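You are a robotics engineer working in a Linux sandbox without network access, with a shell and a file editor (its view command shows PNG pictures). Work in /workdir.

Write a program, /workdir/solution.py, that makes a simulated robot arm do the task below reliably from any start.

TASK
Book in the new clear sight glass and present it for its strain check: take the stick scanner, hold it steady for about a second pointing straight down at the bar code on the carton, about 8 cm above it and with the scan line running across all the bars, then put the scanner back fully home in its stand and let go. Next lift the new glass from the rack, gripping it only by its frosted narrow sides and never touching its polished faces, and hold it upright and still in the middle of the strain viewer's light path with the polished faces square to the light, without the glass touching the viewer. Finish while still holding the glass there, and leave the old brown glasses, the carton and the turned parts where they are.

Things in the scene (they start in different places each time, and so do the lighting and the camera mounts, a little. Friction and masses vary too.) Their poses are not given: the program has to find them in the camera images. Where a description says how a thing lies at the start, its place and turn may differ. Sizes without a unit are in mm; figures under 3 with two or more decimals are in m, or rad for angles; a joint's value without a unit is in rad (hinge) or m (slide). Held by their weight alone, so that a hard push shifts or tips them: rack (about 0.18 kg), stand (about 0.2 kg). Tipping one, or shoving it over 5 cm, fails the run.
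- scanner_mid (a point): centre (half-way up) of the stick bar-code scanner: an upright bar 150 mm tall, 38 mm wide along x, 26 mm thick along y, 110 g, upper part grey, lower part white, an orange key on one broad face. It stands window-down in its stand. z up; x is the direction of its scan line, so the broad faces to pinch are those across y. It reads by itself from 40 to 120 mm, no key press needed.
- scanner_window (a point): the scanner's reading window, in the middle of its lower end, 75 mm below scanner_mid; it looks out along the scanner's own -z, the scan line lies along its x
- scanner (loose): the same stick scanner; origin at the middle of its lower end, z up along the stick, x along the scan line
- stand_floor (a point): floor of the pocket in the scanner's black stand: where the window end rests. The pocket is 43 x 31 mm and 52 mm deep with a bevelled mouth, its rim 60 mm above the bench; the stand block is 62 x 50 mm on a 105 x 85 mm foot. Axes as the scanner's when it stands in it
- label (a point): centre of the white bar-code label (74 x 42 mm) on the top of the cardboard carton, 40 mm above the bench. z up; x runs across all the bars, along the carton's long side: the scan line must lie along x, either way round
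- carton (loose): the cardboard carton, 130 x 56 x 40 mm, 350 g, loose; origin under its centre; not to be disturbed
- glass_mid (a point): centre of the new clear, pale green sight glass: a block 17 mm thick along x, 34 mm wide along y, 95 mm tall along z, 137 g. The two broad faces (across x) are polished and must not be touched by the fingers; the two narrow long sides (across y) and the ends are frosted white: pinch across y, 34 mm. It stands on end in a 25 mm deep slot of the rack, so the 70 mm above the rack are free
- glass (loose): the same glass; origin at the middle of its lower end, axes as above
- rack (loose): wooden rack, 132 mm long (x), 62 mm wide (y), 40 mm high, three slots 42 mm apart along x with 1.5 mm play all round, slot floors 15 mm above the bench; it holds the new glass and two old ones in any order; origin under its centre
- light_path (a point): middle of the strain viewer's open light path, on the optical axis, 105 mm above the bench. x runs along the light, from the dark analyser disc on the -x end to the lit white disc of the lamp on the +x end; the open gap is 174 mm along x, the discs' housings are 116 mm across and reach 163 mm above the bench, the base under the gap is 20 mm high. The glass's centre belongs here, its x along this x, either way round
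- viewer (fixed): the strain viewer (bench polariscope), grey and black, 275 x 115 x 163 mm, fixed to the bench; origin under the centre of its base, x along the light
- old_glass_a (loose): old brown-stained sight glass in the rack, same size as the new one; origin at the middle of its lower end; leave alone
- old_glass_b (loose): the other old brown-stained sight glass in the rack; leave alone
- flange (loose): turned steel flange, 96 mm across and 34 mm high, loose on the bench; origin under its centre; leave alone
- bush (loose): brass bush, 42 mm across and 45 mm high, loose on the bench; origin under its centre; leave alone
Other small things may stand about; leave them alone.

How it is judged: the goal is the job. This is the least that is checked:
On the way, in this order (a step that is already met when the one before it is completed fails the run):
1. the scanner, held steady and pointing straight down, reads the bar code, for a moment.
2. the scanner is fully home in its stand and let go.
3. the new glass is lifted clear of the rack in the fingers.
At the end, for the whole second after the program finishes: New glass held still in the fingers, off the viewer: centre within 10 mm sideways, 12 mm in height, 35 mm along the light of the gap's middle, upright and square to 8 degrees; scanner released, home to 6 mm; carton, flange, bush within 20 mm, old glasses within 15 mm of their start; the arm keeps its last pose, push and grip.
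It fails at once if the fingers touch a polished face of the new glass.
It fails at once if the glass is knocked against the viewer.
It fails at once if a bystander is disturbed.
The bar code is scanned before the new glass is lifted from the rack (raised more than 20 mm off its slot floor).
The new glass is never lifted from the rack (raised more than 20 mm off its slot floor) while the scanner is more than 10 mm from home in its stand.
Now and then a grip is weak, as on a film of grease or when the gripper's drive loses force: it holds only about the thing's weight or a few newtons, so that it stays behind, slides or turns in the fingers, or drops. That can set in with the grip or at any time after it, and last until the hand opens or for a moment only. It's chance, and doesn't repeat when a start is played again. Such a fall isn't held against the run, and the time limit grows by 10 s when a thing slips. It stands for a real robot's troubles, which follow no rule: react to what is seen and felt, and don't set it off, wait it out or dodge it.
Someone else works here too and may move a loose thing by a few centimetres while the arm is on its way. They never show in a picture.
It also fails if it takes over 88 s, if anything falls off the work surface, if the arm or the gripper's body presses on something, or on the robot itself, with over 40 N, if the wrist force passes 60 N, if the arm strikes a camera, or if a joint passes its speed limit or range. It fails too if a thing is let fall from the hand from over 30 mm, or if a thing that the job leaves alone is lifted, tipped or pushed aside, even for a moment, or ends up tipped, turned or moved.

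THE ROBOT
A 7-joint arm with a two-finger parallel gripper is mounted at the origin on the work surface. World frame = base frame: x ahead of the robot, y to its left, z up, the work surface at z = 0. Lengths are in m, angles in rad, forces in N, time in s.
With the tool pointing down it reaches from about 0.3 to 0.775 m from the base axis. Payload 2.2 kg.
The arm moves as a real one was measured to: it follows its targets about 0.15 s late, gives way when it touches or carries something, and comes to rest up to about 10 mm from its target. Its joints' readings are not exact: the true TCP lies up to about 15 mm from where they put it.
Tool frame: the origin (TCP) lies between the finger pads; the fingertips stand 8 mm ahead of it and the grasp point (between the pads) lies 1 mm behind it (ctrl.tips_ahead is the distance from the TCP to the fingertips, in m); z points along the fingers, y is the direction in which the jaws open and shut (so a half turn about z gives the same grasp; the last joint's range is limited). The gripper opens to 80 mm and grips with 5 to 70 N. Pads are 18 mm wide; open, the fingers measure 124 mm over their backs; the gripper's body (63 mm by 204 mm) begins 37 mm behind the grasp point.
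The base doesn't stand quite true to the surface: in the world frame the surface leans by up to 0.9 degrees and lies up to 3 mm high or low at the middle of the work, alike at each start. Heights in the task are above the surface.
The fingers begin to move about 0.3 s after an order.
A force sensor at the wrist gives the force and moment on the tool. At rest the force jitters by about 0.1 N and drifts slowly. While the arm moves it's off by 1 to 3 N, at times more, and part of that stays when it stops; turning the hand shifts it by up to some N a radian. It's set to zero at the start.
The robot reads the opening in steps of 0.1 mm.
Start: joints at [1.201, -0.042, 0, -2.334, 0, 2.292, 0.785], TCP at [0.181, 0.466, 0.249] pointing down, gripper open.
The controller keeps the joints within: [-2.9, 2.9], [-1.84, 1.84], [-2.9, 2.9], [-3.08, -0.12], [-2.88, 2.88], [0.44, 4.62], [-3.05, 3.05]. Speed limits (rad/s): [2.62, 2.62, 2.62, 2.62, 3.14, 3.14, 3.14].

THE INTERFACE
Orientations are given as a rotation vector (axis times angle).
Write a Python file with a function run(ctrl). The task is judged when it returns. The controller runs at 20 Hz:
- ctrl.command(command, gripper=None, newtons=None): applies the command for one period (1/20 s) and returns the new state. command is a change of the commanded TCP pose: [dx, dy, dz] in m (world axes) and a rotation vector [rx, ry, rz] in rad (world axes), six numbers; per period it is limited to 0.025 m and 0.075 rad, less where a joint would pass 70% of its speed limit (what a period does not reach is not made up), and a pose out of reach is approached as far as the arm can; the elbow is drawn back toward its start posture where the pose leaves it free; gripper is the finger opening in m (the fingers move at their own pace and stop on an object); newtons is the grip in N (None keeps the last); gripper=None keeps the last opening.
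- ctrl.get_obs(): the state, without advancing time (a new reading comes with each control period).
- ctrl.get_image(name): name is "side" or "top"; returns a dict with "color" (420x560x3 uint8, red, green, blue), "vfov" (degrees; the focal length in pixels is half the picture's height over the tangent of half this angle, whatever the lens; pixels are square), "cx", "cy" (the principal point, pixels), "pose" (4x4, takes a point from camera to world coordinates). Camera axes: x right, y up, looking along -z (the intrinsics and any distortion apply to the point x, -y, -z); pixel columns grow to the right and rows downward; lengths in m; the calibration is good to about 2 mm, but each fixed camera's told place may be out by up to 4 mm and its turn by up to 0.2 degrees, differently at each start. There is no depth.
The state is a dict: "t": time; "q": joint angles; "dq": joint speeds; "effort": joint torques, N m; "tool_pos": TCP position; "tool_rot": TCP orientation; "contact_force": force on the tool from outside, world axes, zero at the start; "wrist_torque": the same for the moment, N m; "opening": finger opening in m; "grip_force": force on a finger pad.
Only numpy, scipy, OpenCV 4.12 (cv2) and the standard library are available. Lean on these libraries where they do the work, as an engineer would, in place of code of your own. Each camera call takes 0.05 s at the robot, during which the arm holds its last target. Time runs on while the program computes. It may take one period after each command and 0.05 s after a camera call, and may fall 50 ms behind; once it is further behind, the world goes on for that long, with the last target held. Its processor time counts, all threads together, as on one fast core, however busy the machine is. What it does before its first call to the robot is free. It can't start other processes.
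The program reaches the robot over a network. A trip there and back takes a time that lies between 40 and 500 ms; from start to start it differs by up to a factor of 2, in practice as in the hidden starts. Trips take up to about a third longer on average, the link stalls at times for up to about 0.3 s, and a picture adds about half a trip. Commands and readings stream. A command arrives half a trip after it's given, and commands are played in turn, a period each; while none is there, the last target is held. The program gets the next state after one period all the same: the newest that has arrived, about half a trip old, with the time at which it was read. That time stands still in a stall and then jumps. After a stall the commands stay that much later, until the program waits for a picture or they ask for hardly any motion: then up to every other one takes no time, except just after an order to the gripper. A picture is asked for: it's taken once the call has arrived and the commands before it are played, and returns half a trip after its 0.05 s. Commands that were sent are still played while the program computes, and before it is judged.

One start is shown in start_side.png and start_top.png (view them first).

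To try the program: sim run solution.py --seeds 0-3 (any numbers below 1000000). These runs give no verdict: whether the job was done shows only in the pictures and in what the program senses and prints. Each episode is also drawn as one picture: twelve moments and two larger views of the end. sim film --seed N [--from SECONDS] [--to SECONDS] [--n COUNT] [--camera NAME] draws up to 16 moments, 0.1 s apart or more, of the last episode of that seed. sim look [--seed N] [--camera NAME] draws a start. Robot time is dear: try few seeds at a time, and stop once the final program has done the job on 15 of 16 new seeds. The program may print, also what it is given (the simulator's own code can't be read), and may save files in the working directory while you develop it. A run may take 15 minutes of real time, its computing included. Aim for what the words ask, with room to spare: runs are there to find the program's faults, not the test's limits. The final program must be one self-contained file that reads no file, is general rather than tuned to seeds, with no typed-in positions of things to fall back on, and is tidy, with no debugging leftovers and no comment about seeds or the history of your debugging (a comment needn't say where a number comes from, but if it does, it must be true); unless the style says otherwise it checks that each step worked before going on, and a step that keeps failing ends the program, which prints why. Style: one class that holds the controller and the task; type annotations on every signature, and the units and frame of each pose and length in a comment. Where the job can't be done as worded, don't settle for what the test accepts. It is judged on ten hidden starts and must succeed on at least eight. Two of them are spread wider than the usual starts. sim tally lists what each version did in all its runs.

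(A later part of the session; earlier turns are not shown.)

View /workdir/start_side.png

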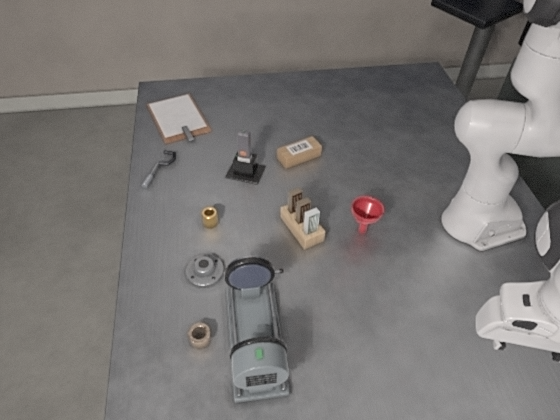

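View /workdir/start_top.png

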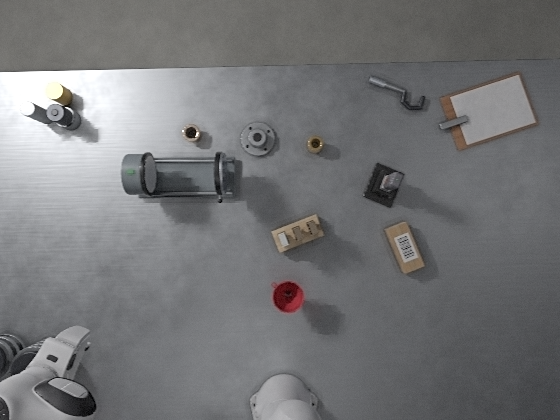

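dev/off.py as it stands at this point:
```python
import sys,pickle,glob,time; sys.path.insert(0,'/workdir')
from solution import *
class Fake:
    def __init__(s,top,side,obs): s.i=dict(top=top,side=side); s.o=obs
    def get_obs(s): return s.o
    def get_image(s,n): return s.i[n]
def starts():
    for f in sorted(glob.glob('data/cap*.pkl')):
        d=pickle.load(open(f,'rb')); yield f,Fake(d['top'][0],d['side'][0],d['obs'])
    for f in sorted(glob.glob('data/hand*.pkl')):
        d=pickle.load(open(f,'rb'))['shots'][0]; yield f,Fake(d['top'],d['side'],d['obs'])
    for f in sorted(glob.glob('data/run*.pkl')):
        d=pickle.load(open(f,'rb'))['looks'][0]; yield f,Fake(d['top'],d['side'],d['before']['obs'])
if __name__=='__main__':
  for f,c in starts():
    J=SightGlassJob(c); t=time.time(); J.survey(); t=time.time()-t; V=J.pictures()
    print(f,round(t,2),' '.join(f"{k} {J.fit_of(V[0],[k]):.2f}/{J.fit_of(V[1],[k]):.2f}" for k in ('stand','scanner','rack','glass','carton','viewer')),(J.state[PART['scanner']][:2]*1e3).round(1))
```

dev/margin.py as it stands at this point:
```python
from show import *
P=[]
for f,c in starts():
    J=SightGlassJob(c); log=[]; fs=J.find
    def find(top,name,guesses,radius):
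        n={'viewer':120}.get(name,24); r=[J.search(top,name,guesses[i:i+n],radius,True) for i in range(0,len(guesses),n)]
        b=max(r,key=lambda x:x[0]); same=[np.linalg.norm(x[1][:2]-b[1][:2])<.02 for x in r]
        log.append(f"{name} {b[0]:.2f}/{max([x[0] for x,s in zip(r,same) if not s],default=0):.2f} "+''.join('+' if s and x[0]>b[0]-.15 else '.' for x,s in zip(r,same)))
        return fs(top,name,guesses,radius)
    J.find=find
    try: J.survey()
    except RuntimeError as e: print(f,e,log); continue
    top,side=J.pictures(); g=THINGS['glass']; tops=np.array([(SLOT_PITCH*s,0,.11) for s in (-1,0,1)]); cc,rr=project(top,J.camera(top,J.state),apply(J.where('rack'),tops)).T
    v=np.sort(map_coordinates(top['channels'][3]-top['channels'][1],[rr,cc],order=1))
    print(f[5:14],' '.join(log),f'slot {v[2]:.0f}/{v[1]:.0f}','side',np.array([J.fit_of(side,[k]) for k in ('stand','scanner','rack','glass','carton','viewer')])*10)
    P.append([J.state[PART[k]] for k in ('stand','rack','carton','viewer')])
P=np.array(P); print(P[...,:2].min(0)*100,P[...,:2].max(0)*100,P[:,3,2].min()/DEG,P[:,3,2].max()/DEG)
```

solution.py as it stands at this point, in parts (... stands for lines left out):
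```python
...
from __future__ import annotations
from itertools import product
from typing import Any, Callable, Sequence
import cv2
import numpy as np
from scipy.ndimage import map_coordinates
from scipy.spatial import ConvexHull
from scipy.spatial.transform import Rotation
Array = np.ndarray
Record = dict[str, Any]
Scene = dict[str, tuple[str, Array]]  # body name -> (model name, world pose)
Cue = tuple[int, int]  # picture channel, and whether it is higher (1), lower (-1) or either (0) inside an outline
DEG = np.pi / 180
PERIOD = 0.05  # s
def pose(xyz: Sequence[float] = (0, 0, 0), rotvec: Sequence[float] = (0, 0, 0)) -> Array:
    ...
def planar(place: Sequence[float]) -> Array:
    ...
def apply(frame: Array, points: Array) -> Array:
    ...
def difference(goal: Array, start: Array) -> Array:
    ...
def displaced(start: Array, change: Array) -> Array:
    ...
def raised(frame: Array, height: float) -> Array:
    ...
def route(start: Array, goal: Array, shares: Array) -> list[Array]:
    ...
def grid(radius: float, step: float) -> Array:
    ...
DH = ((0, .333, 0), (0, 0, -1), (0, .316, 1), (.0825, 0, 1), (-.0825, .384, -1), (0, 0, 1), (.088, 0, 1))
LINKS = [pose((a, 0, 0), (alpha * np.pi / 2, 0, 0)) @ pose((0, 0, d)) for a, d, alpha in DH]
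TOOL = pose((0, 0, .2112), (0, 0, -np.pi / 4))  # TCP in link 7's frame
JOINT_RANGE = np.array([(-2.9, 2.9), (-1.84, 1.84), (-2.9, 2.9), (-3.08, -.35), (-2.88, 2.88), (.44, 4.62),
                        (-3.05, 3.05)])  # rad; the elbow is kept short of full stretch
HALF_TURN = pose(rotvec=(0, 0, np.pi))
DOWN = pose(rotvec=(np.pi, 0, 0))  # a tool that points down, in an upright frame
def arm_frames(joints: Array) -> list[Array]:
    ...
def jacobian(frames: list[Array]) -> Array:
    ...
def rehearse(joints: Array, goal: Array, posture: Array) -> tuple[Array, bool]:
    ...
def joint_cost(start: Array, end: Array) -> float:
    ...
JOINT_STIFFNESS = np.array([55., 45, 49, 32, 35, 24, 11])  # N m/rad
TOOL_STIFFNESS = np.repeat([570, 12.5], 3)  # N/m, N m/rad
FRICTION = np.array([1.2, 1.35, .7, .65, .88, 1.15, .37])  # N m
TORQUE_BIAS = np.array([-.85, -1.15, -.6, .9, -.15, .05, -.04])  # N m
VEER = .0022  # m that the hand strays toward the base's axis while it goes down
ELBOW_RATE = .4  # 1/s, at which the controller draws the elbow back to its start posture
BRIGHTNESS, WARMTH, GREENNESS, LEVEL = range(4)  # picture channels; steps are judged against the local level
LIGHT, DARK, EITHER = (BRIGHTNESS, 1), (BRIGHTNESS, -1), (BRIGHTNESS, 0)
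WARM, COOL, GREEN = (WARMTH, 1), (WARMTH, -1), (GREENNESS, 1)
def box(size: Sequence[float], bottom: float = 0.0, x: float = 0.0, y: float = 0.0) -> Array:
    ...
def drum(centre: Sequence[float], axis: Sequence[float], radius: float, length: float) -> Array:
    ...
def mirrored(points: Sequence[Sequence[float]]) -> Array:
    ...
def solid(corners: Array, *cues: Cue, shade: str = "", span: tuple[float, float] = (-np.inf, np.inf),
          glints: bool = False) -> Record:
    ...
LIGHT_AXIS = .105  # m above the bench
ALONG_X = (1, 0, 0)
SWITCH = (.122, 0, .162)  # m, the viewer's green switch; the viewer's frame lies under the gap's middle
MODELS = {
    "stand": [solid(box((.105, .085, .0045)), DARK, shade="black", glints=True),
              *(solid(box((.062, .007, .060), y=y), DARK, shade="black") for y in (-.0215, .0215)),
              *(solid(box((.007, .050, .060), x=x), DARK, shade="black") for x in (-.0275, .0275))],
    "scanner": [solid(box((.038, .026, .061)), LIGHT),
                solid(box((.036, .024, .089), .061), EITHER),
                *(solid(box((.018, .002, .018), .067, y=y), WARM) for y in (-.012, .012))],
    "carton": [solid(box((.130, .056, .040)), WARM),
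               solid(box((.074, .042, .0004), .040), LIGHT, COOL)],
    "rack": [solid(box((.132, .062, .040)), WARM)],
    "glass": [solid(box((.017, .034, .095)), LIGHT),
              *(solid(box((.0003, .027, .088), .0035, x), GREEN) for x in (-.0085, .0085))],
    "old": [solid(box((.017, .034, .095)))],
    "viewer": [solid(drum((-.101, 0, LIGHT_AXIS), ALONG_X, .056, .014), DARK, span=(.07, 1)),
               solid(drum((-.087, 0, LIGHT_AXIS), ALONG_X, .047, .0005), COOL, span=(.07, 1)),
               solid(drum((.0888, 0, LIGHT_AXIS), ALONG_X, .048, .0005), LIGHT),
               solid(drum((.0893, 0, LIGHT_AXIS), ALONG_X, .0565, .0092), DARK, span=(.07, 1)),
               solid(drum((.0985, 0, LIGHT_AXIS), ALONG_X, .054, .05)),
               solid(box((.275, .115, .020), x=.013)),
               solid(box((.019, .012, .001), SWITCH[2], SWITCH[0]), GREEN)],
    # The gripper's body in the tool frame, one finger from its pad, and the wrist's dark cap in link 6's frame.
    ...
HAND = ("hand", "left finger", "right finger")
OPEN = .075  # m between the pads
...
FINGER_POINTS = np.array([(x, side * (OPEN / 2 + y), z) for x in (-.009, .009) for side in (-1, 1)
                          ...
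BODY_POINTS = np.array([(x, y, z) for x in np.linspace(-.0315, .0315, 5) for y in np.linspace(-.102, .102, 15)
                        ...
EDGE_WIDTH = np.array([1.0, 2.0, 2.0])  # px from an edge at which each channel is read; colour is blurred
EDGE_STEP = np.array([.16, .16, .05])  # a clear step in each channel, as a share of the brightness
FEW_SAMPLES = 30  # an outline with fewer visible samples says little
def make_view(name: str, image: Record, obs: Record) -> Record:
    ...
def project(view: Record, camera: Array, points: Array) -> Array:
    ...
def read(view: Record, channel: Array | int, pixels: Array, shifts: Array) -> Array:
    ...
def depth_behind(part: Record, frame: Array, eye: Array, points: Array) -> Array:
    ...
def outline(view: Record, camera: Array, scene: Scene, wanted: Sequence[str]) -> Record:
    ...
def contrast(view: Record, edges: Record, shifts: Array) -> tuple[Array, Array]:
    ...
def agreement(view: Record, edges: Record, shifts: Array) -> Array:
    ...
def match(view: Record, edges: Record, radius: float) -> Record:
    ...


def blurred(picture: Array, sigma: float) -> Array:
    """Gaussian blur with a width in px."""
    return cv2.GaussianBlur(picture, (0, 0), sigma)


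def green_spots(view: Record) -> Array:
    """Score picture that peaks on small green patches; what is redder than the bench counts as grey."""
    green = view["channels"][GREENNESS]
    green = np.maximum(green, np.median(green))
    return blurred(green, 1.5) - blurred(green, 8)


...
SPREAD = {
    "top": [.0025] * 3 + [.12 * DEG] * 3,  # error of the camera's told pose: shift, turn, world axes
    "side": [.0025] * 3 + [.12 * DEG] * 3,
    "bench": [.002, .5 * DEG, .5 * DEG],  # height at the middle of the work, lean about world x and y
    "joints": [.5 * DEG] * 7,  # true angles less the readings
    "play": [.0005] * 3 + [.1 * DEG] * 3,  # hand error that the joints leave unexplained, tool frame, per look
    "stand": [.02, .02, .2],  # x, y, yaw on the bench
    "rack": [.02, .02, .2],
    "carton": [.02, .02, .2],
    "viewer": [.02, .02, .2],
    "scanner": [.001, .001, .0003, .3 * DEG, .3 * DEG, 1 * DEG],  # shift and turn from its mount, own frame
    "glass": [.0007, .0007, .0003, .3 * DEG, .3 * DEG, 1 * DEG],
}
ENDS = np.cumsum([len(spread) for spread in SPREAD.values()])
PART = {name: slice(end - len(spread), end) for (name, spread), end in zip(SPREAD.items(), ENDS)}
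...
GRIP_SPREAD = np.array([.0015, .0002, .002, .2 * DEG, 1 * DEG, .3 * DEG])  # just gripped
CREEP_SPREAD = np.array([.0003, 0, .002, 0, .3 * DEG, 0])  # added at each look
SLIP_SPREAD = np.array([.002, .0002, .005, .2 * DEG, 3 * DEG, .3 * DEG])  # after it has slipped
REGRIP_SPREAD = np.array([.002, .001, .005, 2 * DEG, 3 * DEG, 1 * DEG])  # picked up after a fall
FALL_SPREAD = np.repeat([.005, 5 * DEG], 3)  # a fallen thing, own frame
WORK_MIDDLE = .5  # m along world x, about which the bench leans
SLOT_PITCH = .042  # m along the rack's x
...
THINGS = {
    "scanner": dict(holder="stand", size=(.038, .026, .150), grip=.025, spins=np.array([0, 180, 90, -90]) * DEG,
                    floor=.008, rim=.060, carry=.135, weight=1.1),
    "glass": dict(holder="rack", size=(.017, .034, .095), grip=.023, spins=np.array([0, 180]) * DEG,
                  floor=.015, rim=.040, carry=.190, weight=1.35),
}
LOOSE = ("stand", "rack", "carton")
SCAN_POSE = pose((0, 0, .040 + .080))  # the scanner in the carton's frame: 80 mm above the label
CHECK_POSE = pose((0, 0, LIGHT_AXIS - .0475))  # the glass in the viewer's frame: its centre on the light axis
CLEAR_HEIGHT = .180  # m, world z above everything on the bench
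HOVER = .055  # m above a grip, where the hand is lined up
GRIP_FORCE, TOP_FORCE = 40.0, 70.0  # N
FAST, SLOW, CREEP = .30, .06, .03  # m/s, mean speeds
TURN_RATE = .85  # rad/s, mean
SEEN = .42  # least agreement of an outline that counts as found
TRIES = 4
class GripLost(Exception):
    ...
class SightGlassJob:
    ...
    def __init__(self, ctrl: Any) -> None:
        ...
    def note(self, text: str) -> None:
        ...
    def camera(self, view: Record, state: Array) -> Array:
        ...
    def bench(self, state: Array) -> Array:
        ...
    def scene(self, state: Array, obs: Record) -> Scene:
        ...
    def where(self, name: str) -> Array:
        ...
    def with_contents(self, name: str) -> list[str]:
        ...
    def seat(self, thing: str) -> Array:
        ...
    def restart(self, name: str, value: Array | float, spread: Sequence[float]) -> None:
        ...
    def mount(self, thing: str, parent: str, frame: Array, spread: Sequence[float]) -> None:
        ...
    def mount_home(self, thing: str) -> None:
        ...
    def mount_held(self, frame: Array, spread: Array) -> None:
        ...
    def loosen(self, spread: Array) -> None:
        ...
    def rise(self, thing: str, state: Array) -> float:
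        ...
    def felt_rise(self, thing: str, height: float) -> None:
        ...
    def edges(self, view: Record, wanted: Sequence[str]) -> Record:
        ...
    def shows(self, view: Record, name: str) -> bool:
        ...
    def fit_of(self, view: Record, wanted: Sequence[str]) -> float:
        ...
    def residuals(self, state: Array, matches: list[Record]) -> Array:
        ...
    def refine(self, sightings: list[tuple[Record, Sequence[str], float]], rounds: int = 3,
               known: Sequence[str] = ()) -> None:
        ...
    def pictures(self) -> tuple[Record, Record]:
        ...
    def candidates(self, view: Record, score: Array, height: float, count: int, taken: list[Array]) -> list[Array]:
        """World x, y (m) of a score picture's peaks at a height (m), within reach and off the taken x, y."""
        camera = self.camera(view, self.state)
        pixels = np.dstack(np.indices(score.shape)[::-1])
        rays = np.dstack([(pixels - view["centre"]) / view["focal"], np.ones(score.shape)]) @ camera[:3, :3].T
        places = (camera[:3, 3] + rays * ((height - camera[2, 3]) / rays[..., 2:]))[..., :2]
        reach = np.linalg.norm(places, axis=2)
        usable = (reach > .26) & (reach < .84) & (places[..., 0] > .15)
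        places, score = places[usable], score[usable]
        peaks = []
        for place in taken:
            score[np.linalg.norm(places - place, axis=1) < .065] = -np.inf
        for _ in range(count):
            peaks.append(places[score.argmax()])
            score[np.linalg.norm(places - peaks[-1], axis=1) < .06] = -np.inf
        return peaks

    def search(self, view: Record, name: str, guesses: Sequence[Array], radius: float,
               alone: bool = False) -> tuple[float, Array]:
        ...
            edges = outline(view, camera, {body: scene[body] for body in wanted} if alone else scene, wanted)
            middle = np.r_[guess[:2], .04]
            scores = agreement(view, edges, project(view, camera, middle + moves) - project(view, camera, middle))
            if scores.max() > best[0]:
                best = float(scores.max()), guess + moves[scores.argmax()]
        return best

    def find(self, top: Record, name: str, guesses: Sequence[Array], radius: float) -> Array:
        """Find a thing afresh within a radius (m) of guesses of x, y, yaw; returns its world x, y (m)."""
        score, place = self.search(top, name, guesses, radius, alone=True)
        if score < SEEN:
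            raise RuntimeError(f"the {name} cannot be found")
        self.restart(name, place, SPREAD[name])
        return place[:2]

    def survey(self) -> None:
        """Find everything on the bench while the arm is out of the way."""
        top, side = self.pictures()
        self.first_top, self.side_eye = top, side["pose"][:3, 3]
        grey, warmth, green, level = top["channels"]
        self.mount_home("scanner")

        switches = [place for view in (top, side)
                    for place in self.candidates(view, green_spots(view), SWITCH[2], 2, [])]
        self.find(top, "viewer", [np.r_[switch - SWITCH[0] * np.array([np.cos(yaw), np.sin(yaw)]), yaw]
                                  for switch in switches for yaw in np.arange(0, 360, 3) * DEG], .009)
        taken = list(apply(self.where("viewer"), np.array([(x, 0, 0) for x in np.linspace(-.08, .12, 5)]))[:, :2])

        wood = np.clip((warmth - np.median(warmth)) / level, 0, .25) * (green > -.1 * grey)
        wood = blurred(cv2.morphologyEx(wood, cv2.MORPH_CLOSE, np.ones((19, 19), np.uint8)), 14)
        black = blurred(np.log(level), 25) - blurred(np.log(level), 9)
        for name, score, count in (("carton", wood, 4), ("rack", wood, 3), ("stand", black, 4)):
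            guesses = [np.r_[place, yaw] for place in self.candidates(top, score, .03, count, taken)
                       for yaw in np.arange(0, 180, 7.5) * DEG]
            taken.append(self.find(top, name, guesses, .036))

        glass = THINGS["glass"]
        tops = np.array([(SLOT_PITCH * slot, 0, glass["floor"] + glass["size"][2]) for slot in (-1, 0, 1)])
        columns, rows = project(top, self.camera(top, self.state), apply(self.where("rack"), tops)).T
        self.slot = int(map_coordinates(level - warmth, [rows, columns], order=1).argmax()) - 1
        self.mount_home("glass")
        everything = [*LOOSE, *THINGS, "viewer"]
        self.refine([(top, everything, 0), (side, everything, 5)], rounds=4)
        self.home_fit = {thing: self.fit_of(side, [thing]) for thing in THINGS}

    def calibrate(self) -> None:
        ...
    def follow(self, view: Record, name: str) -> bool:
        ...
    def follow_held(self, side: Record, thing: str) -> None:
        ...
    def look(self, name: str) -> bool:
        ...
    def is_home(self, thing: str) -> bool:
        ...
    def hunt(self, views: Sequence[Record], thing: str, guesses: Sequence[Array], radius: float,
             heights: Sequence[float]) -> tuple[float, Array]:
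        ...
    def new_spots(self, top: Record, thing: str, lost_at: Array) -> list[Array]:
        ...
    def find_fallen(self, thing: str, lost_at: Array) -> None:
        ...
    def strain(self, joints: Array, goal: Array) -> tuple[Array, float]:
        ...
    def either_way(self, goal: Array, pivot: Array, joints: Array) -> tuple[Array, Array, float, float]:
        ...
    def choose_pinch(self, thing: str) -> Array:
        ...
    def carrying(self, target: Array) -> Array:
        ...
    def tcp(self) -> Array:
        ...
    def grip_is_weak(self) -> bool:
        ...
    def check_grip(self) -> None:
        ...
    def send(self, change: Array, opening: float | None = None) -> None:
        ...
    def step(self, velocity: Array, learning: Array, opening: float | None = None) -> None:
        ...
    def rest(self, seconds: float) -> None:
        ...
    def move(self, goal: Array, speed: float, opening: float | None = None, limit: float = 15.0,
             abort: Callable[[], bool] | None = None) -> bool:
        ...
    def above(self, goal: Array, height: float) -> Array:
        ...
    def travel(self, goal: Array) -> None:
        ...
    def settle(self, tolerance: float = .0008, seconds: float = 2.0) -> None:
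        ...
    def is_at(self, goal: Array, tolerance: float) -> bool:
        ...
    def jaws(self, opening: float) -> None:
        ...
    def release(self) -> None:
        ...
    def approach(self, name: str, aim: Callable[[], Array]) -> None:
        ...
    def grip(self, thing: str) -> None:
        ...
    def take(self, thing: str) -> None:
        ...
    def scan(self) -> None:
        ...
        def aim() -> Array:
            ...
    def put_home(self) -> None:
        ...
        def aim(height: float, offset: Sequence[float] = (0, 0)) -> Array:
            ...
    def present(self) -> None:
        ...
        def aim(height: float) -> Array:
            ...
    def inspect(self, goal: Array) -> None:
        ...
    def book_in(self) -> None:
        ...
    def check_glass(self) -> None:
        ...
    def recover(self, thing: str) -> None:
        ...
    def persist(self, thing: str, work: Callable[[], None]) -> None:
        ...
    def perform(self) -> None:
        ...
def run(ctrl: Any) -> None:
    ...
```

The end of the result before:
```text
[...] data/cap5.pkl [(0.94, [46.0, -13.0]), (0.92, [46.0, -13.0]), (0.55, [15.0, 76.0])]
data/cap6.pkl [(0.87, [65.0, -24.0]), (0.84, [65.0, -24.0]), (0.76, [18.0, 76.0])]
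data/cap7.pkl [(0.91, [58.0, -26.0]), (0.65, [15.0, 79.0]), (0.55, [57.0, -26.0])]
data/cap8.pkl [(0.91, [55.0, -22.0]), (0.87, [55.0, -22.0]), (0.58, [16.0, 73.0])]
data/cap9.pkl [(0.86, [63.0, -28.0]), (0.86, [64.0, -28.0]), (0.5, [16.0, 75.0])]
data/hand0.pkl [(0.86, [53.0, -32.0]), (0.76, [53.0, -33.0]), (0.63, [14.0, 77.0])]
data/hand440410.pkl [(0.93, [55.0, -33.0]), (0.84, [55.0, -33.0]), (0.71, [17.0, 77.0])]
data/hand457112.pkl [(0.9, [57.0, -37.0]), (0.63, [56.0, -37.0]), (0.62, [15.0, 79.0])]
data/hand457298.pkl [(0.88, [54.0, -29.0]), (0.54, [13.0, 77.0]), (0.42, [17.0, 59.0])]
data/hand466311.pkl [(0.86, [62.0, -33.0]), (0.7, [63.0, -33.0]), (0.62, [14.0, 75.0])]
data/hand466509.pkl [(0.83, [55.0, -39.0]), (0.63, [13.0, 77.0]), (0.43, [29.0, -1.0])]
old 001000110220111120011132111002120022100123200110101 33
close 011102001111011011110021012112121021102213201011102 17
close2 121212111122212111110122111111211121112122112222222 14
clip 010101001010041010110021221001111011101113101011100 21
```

```bash
cd /workdir && export OMP_NUM_THREADS=1; python3 - <<'E'
s=open('solution.py').read()
def rep(a,b):
    global s
    assert s.count(a)==1,(a,s.count(a)); s=s.replace(a,b)
a=s.index('    def find(self'); b=s.index('        glass = THINGS["glass"]\n        tops')
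s=s[:a]+'''    def find(self, top: Record, side: Record, name: str, sites: Sequence[Sequence[Array]], radius: float) -> Array:
        """Find a thing afresh at the site where it fits both views best; returns its world x, y (m).

        A site is a set of guesses of x, y, yaw (m, rad, on the bench), each good to a radius (m).
        """
        leads = [self.search(top, name, guesses, radius, alone=True) for guesses in sites]
        score, place = max(leads, key=lambda lead: lead[0] + self.search(side, name, lead[1:], .012, alone=True)[0] / 2)
        if score < SEEN:
            raise RuntimeError(f"the {name} cannot be found")
        self.restart(name, place, SPREAD[name])
        return place[:2]

    def survey(self) -> None:
        """Find everything on the bench while the arm is out of the way."""
        views = top, side = self.pictures()
        self.first_top, self.side_eye = top, side["pose"][:3, 3]
        grey, warmth, green, level = top["channels"]
        self.mount_home("scanner")

        sites = [[np.r_[switch - SWITCH[0] * np.array([np.cos(yaw), np.sin(yaw)]), yaw]
                  for yaw in np.arange(0, 360, 3) * DEG]
                 for view in views for switch in self.candidates(view, green_spots(view), SWITCH[2], 2, [])]
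        self.find(top, side, "viewer", sites, .009)
        taken = list(apply(self.where("viewer"), np.array([(x, 0, 0) for x in np.linspace(-.08, .12, 5)]))[:, :2])

        wood = patches(np.clip((warmth - np.median(warmth)) / level, 0, .25) * (green > -.1 * grey))
        black = patches(blurred(np.log(level), 25) - np.log(level))
        for name, score, count in (("carton", wood, 5), ("rack", wood, 3), ("stand", black, 6)):
            sites = [[np.r_[place, yaw] for yaw in np.arange(0, 180, 7.5) * DEG]
                     for place in self.candidates(top, score, .03, count, taken)]
            taken.append(self.find(top, side, name, sites, .036))

'''+s[b:]
rep('''def green_spots(''','''def patches(score: Array) -> Array:
    """A score picture with its holes filled, smoothed so that it peaks in the middle of each patch."""
    return blurred(cv2.morphologyEx(score, cv2.MORPH_CLOSE, np.ones((21, 21), np.uint8)), 13)


def green_spots(''')
rep("(reach < .84)","(reach < .88)")
open('solution.py','w').write(s)
s=open('dev/margin.py').read()
a=s.index('    def find'); b=s.index("        log.append")
s=s[:a]+'''    def find(top,side,name,sites,radius):
        r=[J.search(top,name,g,radius,True) for g in sites]; r=[(a+J.search(side,name,[p],.012,True)[0]/2,p) for a,p in r]
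        b=max(r,key=lambda x:x[0]); same=[np.linalg.norm(x[1][:2]-b[1][:2])<.02 for x in r]
'''+s[b:].replace("fs(top,name,guesses,radius)","fs(top,side,name,sites,radius)")
open('dev/margin.py','w').write(s)
E
python3 dev/margin.py | head -52; python3 dev/off.py | head -3
```

```text
cap0.pkl viewer 1.29/0.28 +.+. carton 1.22/0.49 .+... rack 1.22/0.86 +.. stand 1.33/0.56 +..... slot 153/74 side [9.1 8.9 8.4 7.  7.8 8.3]
cap1.pkl viewer 1.20/0.21 +.+. carton 1.19/0.57 +.... rack 1.26/0.82 +.. stand 1.27/0.59 .+.... slot 221/114 side [8.6 8.2 8.7 4.4 7.6 7.9]
cap10.pkl viewer 1.25/0.20 +.+. carton 1.18/0.55 +.... rack 1.22/0.91 +.. stand 1.29/0.72 .+.... slot 165/83 side [8.6 9.  8.5 6.4 7.1 7.6]
cap11.pkl viewer 1.29/0.23 +.+. carton 1.18/0.56 +.... rack 1.30/1.06 +.. stand 1.30/0.73 .+.... slot 148/70 side [9.2 7.3 8.4 6.4 7.2 8. ]
cap12.pkl viewer 1.28/0.26 +.+. carton 1.14/0.51 .+... rack 1.19/0.79 +.. stand 1.31/0.61 +..... slot 208/102 side [9.8 7.8 7.5 6.6 7.7 8.6]
cap13.pkl viewer 1.28/0.26 +.+. carton 1.15/0.45 .+... rack 1.15/0.85 +.. stand 1.27/0.66 ..+... slot 151/75 side [9.7 6.  8.1 5.7 7.1 8.5]
cap14.pkl viewer 1.40/0.32 +.+. carton 1.13/0.66 +.... rack 1.25/0.67 +.. stand 1.33/0.67 +..... slot 177/85 side [9.4 9.  8.3 6.6 7.  8.8]
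cap15.pkl viewer 1.31/0.30 +.+. carton 1.18/0.62 .+... rack 1.16/0.79 +.. stand 1.27/0.65 +..... slot 185/95 side [8.2 9.4 8.5 7.7 7.8 8.2]
cap16.pkl viewer 1.33/0.34 +.+. carton 1.16/0.63 .+... rack 1.22/0.89 +.. stand 1.30/0.58 .+.... slot 154/72 side [9.3 8.  8.  5.  7.2 7.2]
cap17.pkl viewer 1.30/0.19 +.+. carton 1.20/0.73 +.... rack 1.20/0.66 +.. stand 1.32/0.67 .+.... slot 167/81 side [9.5 8.5 8.  6.6 7.2 8.4]
cap18.pkl viewer 1.31/0.20 +... carton 1.17/0.58 .+... rack 1.10/0.59 +.. stand 1.32/0.63 .+.... slot 163/77 side [9.5 8.4 7.6 6.7 7.5 7.9]
cap19.pkl viewer 1.30/0.37 +.+. carton 1.12/0.46 .+... rack 1.06/0.77 +.. stand 1.25/0.65 .+.... slot 153/78 side [8.  6.8 7.6 6.3 7.1 8.1]
cap2.pkl viewer 1.32/0.28 +.+. carton 1.19/0.56 .+... rack 1.21/0.81 +.. stand 1.25/0.69 +..... slot 162/73 side [8.9 8.2 8.1 6.8 7.7 8.4]
cap20.pkl viewer 1.33/0.23 +.+. carton 1.21/0.50 .+... rack 1.22/0.82 +.. stand 1.28/0.54 .+.... slot 171/84 side [9.7 8.9 7.9 6.1 7.5 8.4]
cap21.pkl viewer 1.23/0.20 +.+. carton 1.24/0.50 +.... rack 1.21/0.90 +.. stand 1.31/0.77 .+.... slot 158/75 side [9.4 7.8 8.2 6.8 7.4 7.9]
cap22.pkl viewer 1.31/0.22 +.+. carton 1.19/0.42 +.++. rack 1.06/0.60 ++. stand 1.31/0.63 +..... slot 179/88 side [9.1 8.  7.3 6.  7.2 8.7]
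cap23.pkl viewer 1.33/0.22 +... carton 1.19/0.64 .+... rack 1.17/0.74 +.. stand 1.32/0.59 .+.... slot 196/105 side [8.7 8.7 8.2 6.4 7.4 8.6]
cap24.pkl viewer 1.21/0.23 +.+. carton 1.11/0.47 .+... rack 1.05/0.70 +.. stand 1.24/0.59 .+.... slot 190/100 side [9.7 7.  7.2 5.4 6.9 7.9]
cap25.pkl viewer 1.27/0.23 +... carton 1.19/0.46 .+... rack 1.13/0.69 +.. stand 1.26/0.64 .+.... slot 147/70 side [8.9 7.4 7.  6.  7.7 7.6]
cap26.pkl viewer 1.29/0.21 +.+. carton 1.21/0.56 +.... rack 1.20/0.58 +.. stand 1.31/0.67 .+.... slot 154/72 side [9.3 9.2 8.4 6.5 7.3 8.3]
cap27.pkl viewer 1.18/0.24 +.+. carton 1.12/0.48 .+... rack 1.11/0.74 +.. stand 1.23/0.61 +..... slot 174/86 side [8.2 8.7 7.7 7.2 7.1 7.9]
cap28.pkl viewer 1.31/0.33 +.+. carton 1.18/0.72 +.... rack 1.16/0.87 +.. stand 1.30/0.61 +..... slot 148/82 side [8.6 7.8 8.1 7.4 7.5 8.1]
cap29.pkl viewer 1.29/0.23 +.+. carton 1.15/0.50 +.... rack 1.23/0.86 +.. stand 1.24/0.72 ..+... slot 157/79 side [6.9 8.5 8.6 6.3 6.9 7.8]
cap3.pkl viewer 1.33/0.17 +.+. carton 1.18/0.53 .+... rack 1.21/0.79 +.. stand 1.33/0.75 .+.... slot 164/79 side [9.1 8.6 8.5 6.6 7.3 8.3]
cap30.pkl viewer 1.24/0.34 +.+. carton 1.20/0.62 .+... rack 1.22/0.77 +.. stand 1.23/0.59 .+.... slot 163/76 side [7.2 8.7 7.4 6.3 7.3 7.5]
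cap31.pkl viewer 1.26/0.24 +.+. carton 1.17/0.43 .+... rack 1.26/0.70 +.. stand 1.30/0.71 .+.... slot 171/83 side [9.3 8.4 8.2 6.7 7.3 6.9]
cap32.pkl viewer 1.30/0.23 +.+. carton 1.15/0.58 +.... rack 1.31/0.95 +.. stand 1.25/0.65 ..+... slot 156/74 side [7.9 9.4 8.8 6.3 7.8 8.1]
cap33.pkl viewer 1.27/0.29 +.+. carton 1.15/0.54 .+... rack 1.28/1.00 +.. stand 1.31/0.70 .+.... slot 159/72 side [9.5 8.9 8.5 6.9 7.4 8.3]
cap34.pkl viewer 1.29/0.22 +.+. carton 1.12/0.56 .+... rack 1.11/0.71 +.. stand 1.20/0.57 .+.... slot 148/80 side [8.9 4.9 7.9 6.2 7.1 8.2]
cap35.pkl viewer 1.27/0.32 +.+. carton 1.18/0.50 +.... rack 1.15/0.77 +.. stand 1.27/0.80 ..+... slot 142/72 side [9.4 8.4 8.2 6.8 7.5 8.2]
cap36.pkl viewer 1.11/0.24 +.+. carton 1.11/0.53 .+... rack 1.12/0.71 +.. stand 1.29/0.59 .+.... slot 206/116 side [9.8 7.  7.1 4.9 7.2 7.8]
cap37.pkl viewer 1.29/0.20 +.+. carton 1.21/0.51 .+... rack 1.19/0.69 +.. stand 1.31/0.64 .+.... slot 145/75 side [8.9 8.3 8.7 6.4 8.  8. ]
cap38.pkl viewer 1.30/0.19 +.+. carton 1.20/0.72 +.... rack 1.15/1.00 +.. stand 1.26/0.67 .+.... slot 165/80 side [9.  7.3 7.8 6.6 7.3 7.9]
cap39.pkl viewer 1.32/0.30 +.+. carton 1.19/0.58 .+... rack 1.23/0.84 +.. stand 1.23/0.60 +..... slot 194/97 side [8.7 7.1 8.2 6.7 7.8 8.6]
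cap4.pkl viewer 1.36/0.29 +.+. carton 1.19/0.64 .+... rack 1.19/0.78 +.. stand 1.28/0.73 ..+... slot 161/78 side [7.6 9.1 8.8 7.  7.8 8.7]
cap40.pkl viewer 1.20/0.23 +.+. carton 1.18/0.55 +.... rack 1.26/0.84 +.. stand 1.27/0.64 .+.... slot 153/77 side [7.7 8.5 8.3 5.3 7.4 8.2]
cap41.pkl viewer 1.26/0.22 +.+. carton 1.17/0.37 ..+.. rack 1.16/0.52 +.. stand 1.33/0.68 .+.... slot 146/73 side [9.7 8.3 8.3 6.6 7.5 8.1]
cap42.pkl viewer 1.28/0.15 +.+. carton 1.13/0.50 .+... rack 1.11/0.65 +.. stand 1.29/0.63 +..... slot 168/88 side [9.8 6.6 7.6 5.6 7.  8.5]
cap43.pkl viewer 1.17/0.26 +.+. carton 1.14/0.66 .+... rack 1.12/0.73 +.. stand 1.27/0.72 ..+... slot 169/82 side [9.8 6.1 8.  7.3 7.4 8. ]
cap44.pkl viewer 1.31/0.27 +.+. carton 1.17/0.48 .+... rack 1.15/0.76 +.. stand 1.29/0.80 ..+... slot 167/81 side [9.5 6.4 8.4 7.  7.6 8.1]
cap5.pkl viewer 1.24/0.23 +.+. carton 1.14/0.48 .+... rack 1.07/0.66 +.. stand 1.35/0.62 .+.... slot 198/104 side [9.3 8.  7.  6.9 7.1 8.4]
cap6.pkl viewer 1.30/0.26 +.+. carton 1.08/0.44 .+... rack 1.09/0.72 +.. stand 1.25/0.75 ...+.. slot 132/74 side [9.3 7.  8.  7.5 7.2 8.6]
cap7.pkl viewer 1.37/0.38 +.+. carton 1.18/0.58 .+... rack 1.22/0.53 +.+ stand 1.31/0.70 ..+... slot 164/77 side [9.2 8.8 8.7 6.5 7.3 8.4]
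cap8.pkl viewer 1.34/0.22 +.+. carton 1.18/0.74 ..+.. rack 1.22/0.58 +.+ stand 1.29/0.62 +..... slot 164/79 side [8.8 7.6 8.1 6.3 7.5 7.9]
cap9.pkl viewer 1.27/0.21 +.+. carton 1.18/0.44 .+... rack 1.20/0.83 +.. stand 1.31/0.65 .+.... slot 162/79 side [9.6 8.5 8.2 6.6 7.5 8. ]
hand0.pkl viewer 1.32/0.28 +.+. carton 1.19/0.55 .+... rack 1.21/0.81 +.. stand 1.25/0.69 +..... slot 162/73 side [9.  8.2 8.1 6.9 7.7 8.5]
hand44041 viewer 1.28/0.20 +.+. carton 1.19/0.49 .+... rack 1.12/0.73 +.. stand 1.29/0.74 .+.... slot 158/81 side [9.4 6.7 6.9 6.8 7.1 8.2]
hand45711 viewer 1.23/0.31 +.+. carton 1.20/0.54 .+... rack 1.31/0.86 +.. stand 1.27/0.62 .+.... slot 154/75 side [8.  8.6 8.7 6.4 7.8 8.5]
hand45729 viewer 1.33/0.19 +.+. carton 1.19/0.59 +.... rack 1.22/0.90 +.. stand 1.31/0.69 .+.... slot 156/75 side [9.1 8.4 8.2 5.3 7.7 8. ]
hand46631 viewer 1.16/0.27 +.+. carton 1.15/0.56 .+... rack 1.16/0.78 +.+ stand 1.26/0.66 +..... slot 158/78 side [8.7 8.9 8.4 6.7 7.6 8.6]
hand46650 viewer 1.34/0.28 +.+. carton 1.12/0.56 .+... rack 1.16/0.88 +.. stand 1.24/0.67 ..+... slot 153/73 side [9.7 7.2 8.6 6.4 7.4 8.6]
run432804 viewer 1.37/0.37 +.+. carton 1.18/0.58 .+... rack 1.22/0.53 +.+ stand 1.31/0.70 ..+... slot 164/77 side [9.1 8.7 8.7 6.5 7.3 8.4]
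data/cap0.pkl 3.5 stand 0.99/0.91 scanner 0.75/0.89 rack 0.89/0.84 glass 0.53/0.70 carton 0.84/0.78 viewer 0.95/0.83 [-0.6  0.8]
data/cap1.pkl 2.93 stand 0.97/0.86 scanner 0.72/0.82 rack 0.90/0.87 glass 0.32/0.44 carton 0.84/0.76 viewer 0.84/0.79 [0.2 0.5]
data/cap10.pkl 3.38 stand 0.99/0.86 scanner 0.75/0.90 rack 0.91/0.85 glass 0.45/0.64 carton 0.82/0.71 viewer 0.87/0.76 [ 0.8 -0.8]
Exception ignored on flushing sys.stdout:
BrokenPipeError: [Errno 32] Broken pipe
Exception ignored on flushing sys.stdout:
BrokenPipeError: [Errno 32] Broken pipe
```

```bash
cd /workdir && awk 'length>120{print FILENAME": "FNR}' solution.py; sim run solution.py --seeds 110-117 | grep -v -E "printed|drawn"
```

```text
seed 110: ran (49.87 s, 4.55 s of it while the program computed)
  peaks (forces smoothed over 0.04 s; joint_speed as a share of its limit): {'wrist_N': 4.99, 'joint_speed': 0.37}
    done: the glass is held in the light path
seed 111: ran (52.07 s, 4.63 s of it while the program computed)
  peaks (forces smoothed over 0.04 s; joint_speed as a share of its limit): {'wrist_N': 5.13, 'joint_speed': 0.48}
    done: the glass is held in the light path
seed 112: ran (52.25 s, 4.89 s of it while the program computed)
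  peaks (forces smoothed over 0.04 s; joint_speed as a share of its limit): {'wrist_N': 5.14, 'joint_speed': 0.44}
    42.4 s: the grip is giving: squeezing harder
    done: the glass is held in the light path
seed 113: ran (49.43 s, 4.42 s of it while the program computed)
  peaks (forces smoothed over 0.04 s; joint_speed as a share of its limit): {'wrist_N': 6.17, 'joint_speed': 0.54}
    done: the glass is held in the light path
seed 114: ran (63.65 s, 5.21 s of it while the program computed)
  peaks (forces smoothed over 0.04 s; joint_speed as a share of its limit): {'wrist_N': 4.56, 'joint_speed': 0.35}
    12.5 s: the grip is giving: squeezing harder
    13.0 s: the grip on the scanner is giving
    19.5 s: the grip is giving: squeezing harder
    20.0 s: the grip on the scanner is giving
    done: the glass is held in the light path
seed 115: ran (57.2 s, 5.56 s of it while the program computed)
  peaks (forces smoothed over 0.04 s; joint_speed as a share of its limit): {'wrist_N': 4.0, 'joint_speed': 0.5}
    14.1 s: the grip is giving: squeezing harder
    14.6 s: the grip on the scanner is giving
    done: the glass is held in the light path
seed 116: ran (52.44 s, 5.41 s of it while the program computed)
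  peaks (forces smoothed over 0.04 s; joint_speed as a share of its limit): {'wrist_N': 4.92, 'joint_speed': 0.53}
    done: the glass is held in the light path
seed 117: ran (51.45 s, 4.68 s of it while the program computed)
  peaks (forces smoothed over 0.04 s; joint_speed as a share of its limit): {'wrist_N': 3.95, 'joint_speed': 0.54}
    done: the glass is held in the light path
8 run
```

```bash
cd /workdir && sim run solution.py --seeds 118-125 | grep -v -E "printed|drawn"; sim run solution.py --seeds 104 | grep -v printed; sim tally | tail -4; python3 - <<'E'
import cv2,glob,os,numpy as np
for nm,ss in (('a',range(110,118)),('b',[*range(118,126)])):
    T=[]
    for s in ss:
        f=max(glob.glob(f'pics/film_*_{s}.png'),key=os.path.getmtime); im=cv2.imread(f)[675:,600:]; im=im[60:450,120:520].copy(); im=cv2.resize(im,None,fx=1.25,fy=1.25,interpolation=cv2.INTER_CUBIC); cv2.putText(im,str(s),(5,20),0,.7,(0,255,255),2); T.append(im)
    cv2.imwrite(f'data/end_{nm}.png',np.vstack([np.hstack(T[:4]),np.hstack(T[4:])]))
E
```

View /workdir/data/end_a.png

View /workdir/data/end_b.png

```text
seed 118: ran (52.98 s, 6.14 s of it while the program computed)
  peaks (forces smoothed over 0.04 s; joint_speed as a share of its limit): {'wrist_N': 5.38, 'joint_speed': 0.36}
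    done: the glass is held in the light path
seed 119: ran (50.18 s, 4.33 s of it while the program computed)
  peaks (forces smoothed over 0.04 s; joint_speed as a share of its limit): {'wrist_N': 5.84, 'joint_speed': 0.43}
    done: the glass is held in the light path
seed 120: ran (64.94 s, 4.92 s of it while the program computed)
  peaks (forces smoothed over 0.04 s; joint_speed as a share of its limit): {'wrist_N': 8.77, 'joint_speed': 0.55}
    11.8 s: the grip is giving: squeezing harder
    12.3 s: the grip on the scanner is giving
    18.6 s: the grip is giving: squeezing harder
    19.0 s: the grip on the scanner is giving
    41.3 s: the scanner did not go home
    done: the glass is held in the light path
seed 121: ran (81.07 s, 6.3 s of it while the program computed)
  peaks (forces smoothed over 0.04 s; joint_speed as a share of its limit): {'wrist_N': 7.64, 'joint_speed': 0.59}
    38.9 s: the grip on the glass is not firm
    54.5 s: the glass has shifted in the fingers
    54.5 s: the grip is giving: squeezing harder
    55.7 s: the grip on the glass is giving
    done: the glass is held in the light path
seed 122: ran (50.24 s, 4.03 s of it while the program computed)
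  peaks (forces smoothed over 0.04 s; joint_speed as a share of its limit): {'wrist_N': 5.62, 'joint_speed': 0.4}
    done: the glass is held in the light path
seed 123: ran (67.63 s, 6.97 s of it while the program computed)
  peaks (forces smoothed over 0.04 s; joint_speed as a share of its limit): {'wrist_N': 5.36, 'joint_speed': 0.42}
    15.4 s: the grip is giving: squeezing harder
    16.4 s: the grip on the scanner is giving
    23.8 s: the grip is giving: squeezing harder
    24.2 s: the grip on the scanner is giving
    32.5 s: the grip is giving: squeezing harder
    done: the glass is held in the light path
seed 124: ran (50.01 s, 5.04 s of it while the program computed)
  peaks (forces smoothed over 0.04 s; joint_speed as a share of its limit): {'wrist_N': 6.27, 'joint_speed': 0.41}
    done: the glass is held in the light path
seed 125: ran (58.52 s, 5.58 s of it while the program computed)
  peaks (forces smoothed over 0.04 s; joint_speed as a share of its limit): {'wrist_N': 3.16, 'joint_speed': 0.57}
    40.3 s: the grip on the glass is not firm
    50.0 s: the grip is giving: squeezing harder
    done: the glass is held in the light path
8 run
seed 104: ran (47.56 s, 3.85 s of it while the program computed)
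  peaks (forces smoothed over 0.04 s; joint_speed as a share of its limit): {'wrist_N': 4.89, 'joint_speed': 0.33}
    done: the glass is held in the light path
seed 104 drawn, picture: /workdir/pics/film_108_104.png
1 run
version 10, dev/dev_solution.py: 3 runs, on seeds 0-2; peak wrist force 6 N, highest fall 105 mm, largest shift of a thing to be left alone 0 mm
version 11, solution.py: 8 runs, on seeds 100-107; peak wrist force 7 N, highest fall 0 mm, largest shift of a thing to be left alone 1 mm
version 12, dev/cap.py: 31 runs, on seeds 104,200-229; peak wrist force 0 N, highest fall 0 mm, largest shift of a thing to be left alone 0 mm
version 13, solution.py as it stands: 17 runs, on seeds 104,110-125; peak wrist force 9 N, highest fall 49 mm, largest shift of a thing to be left alone 4 mm
```

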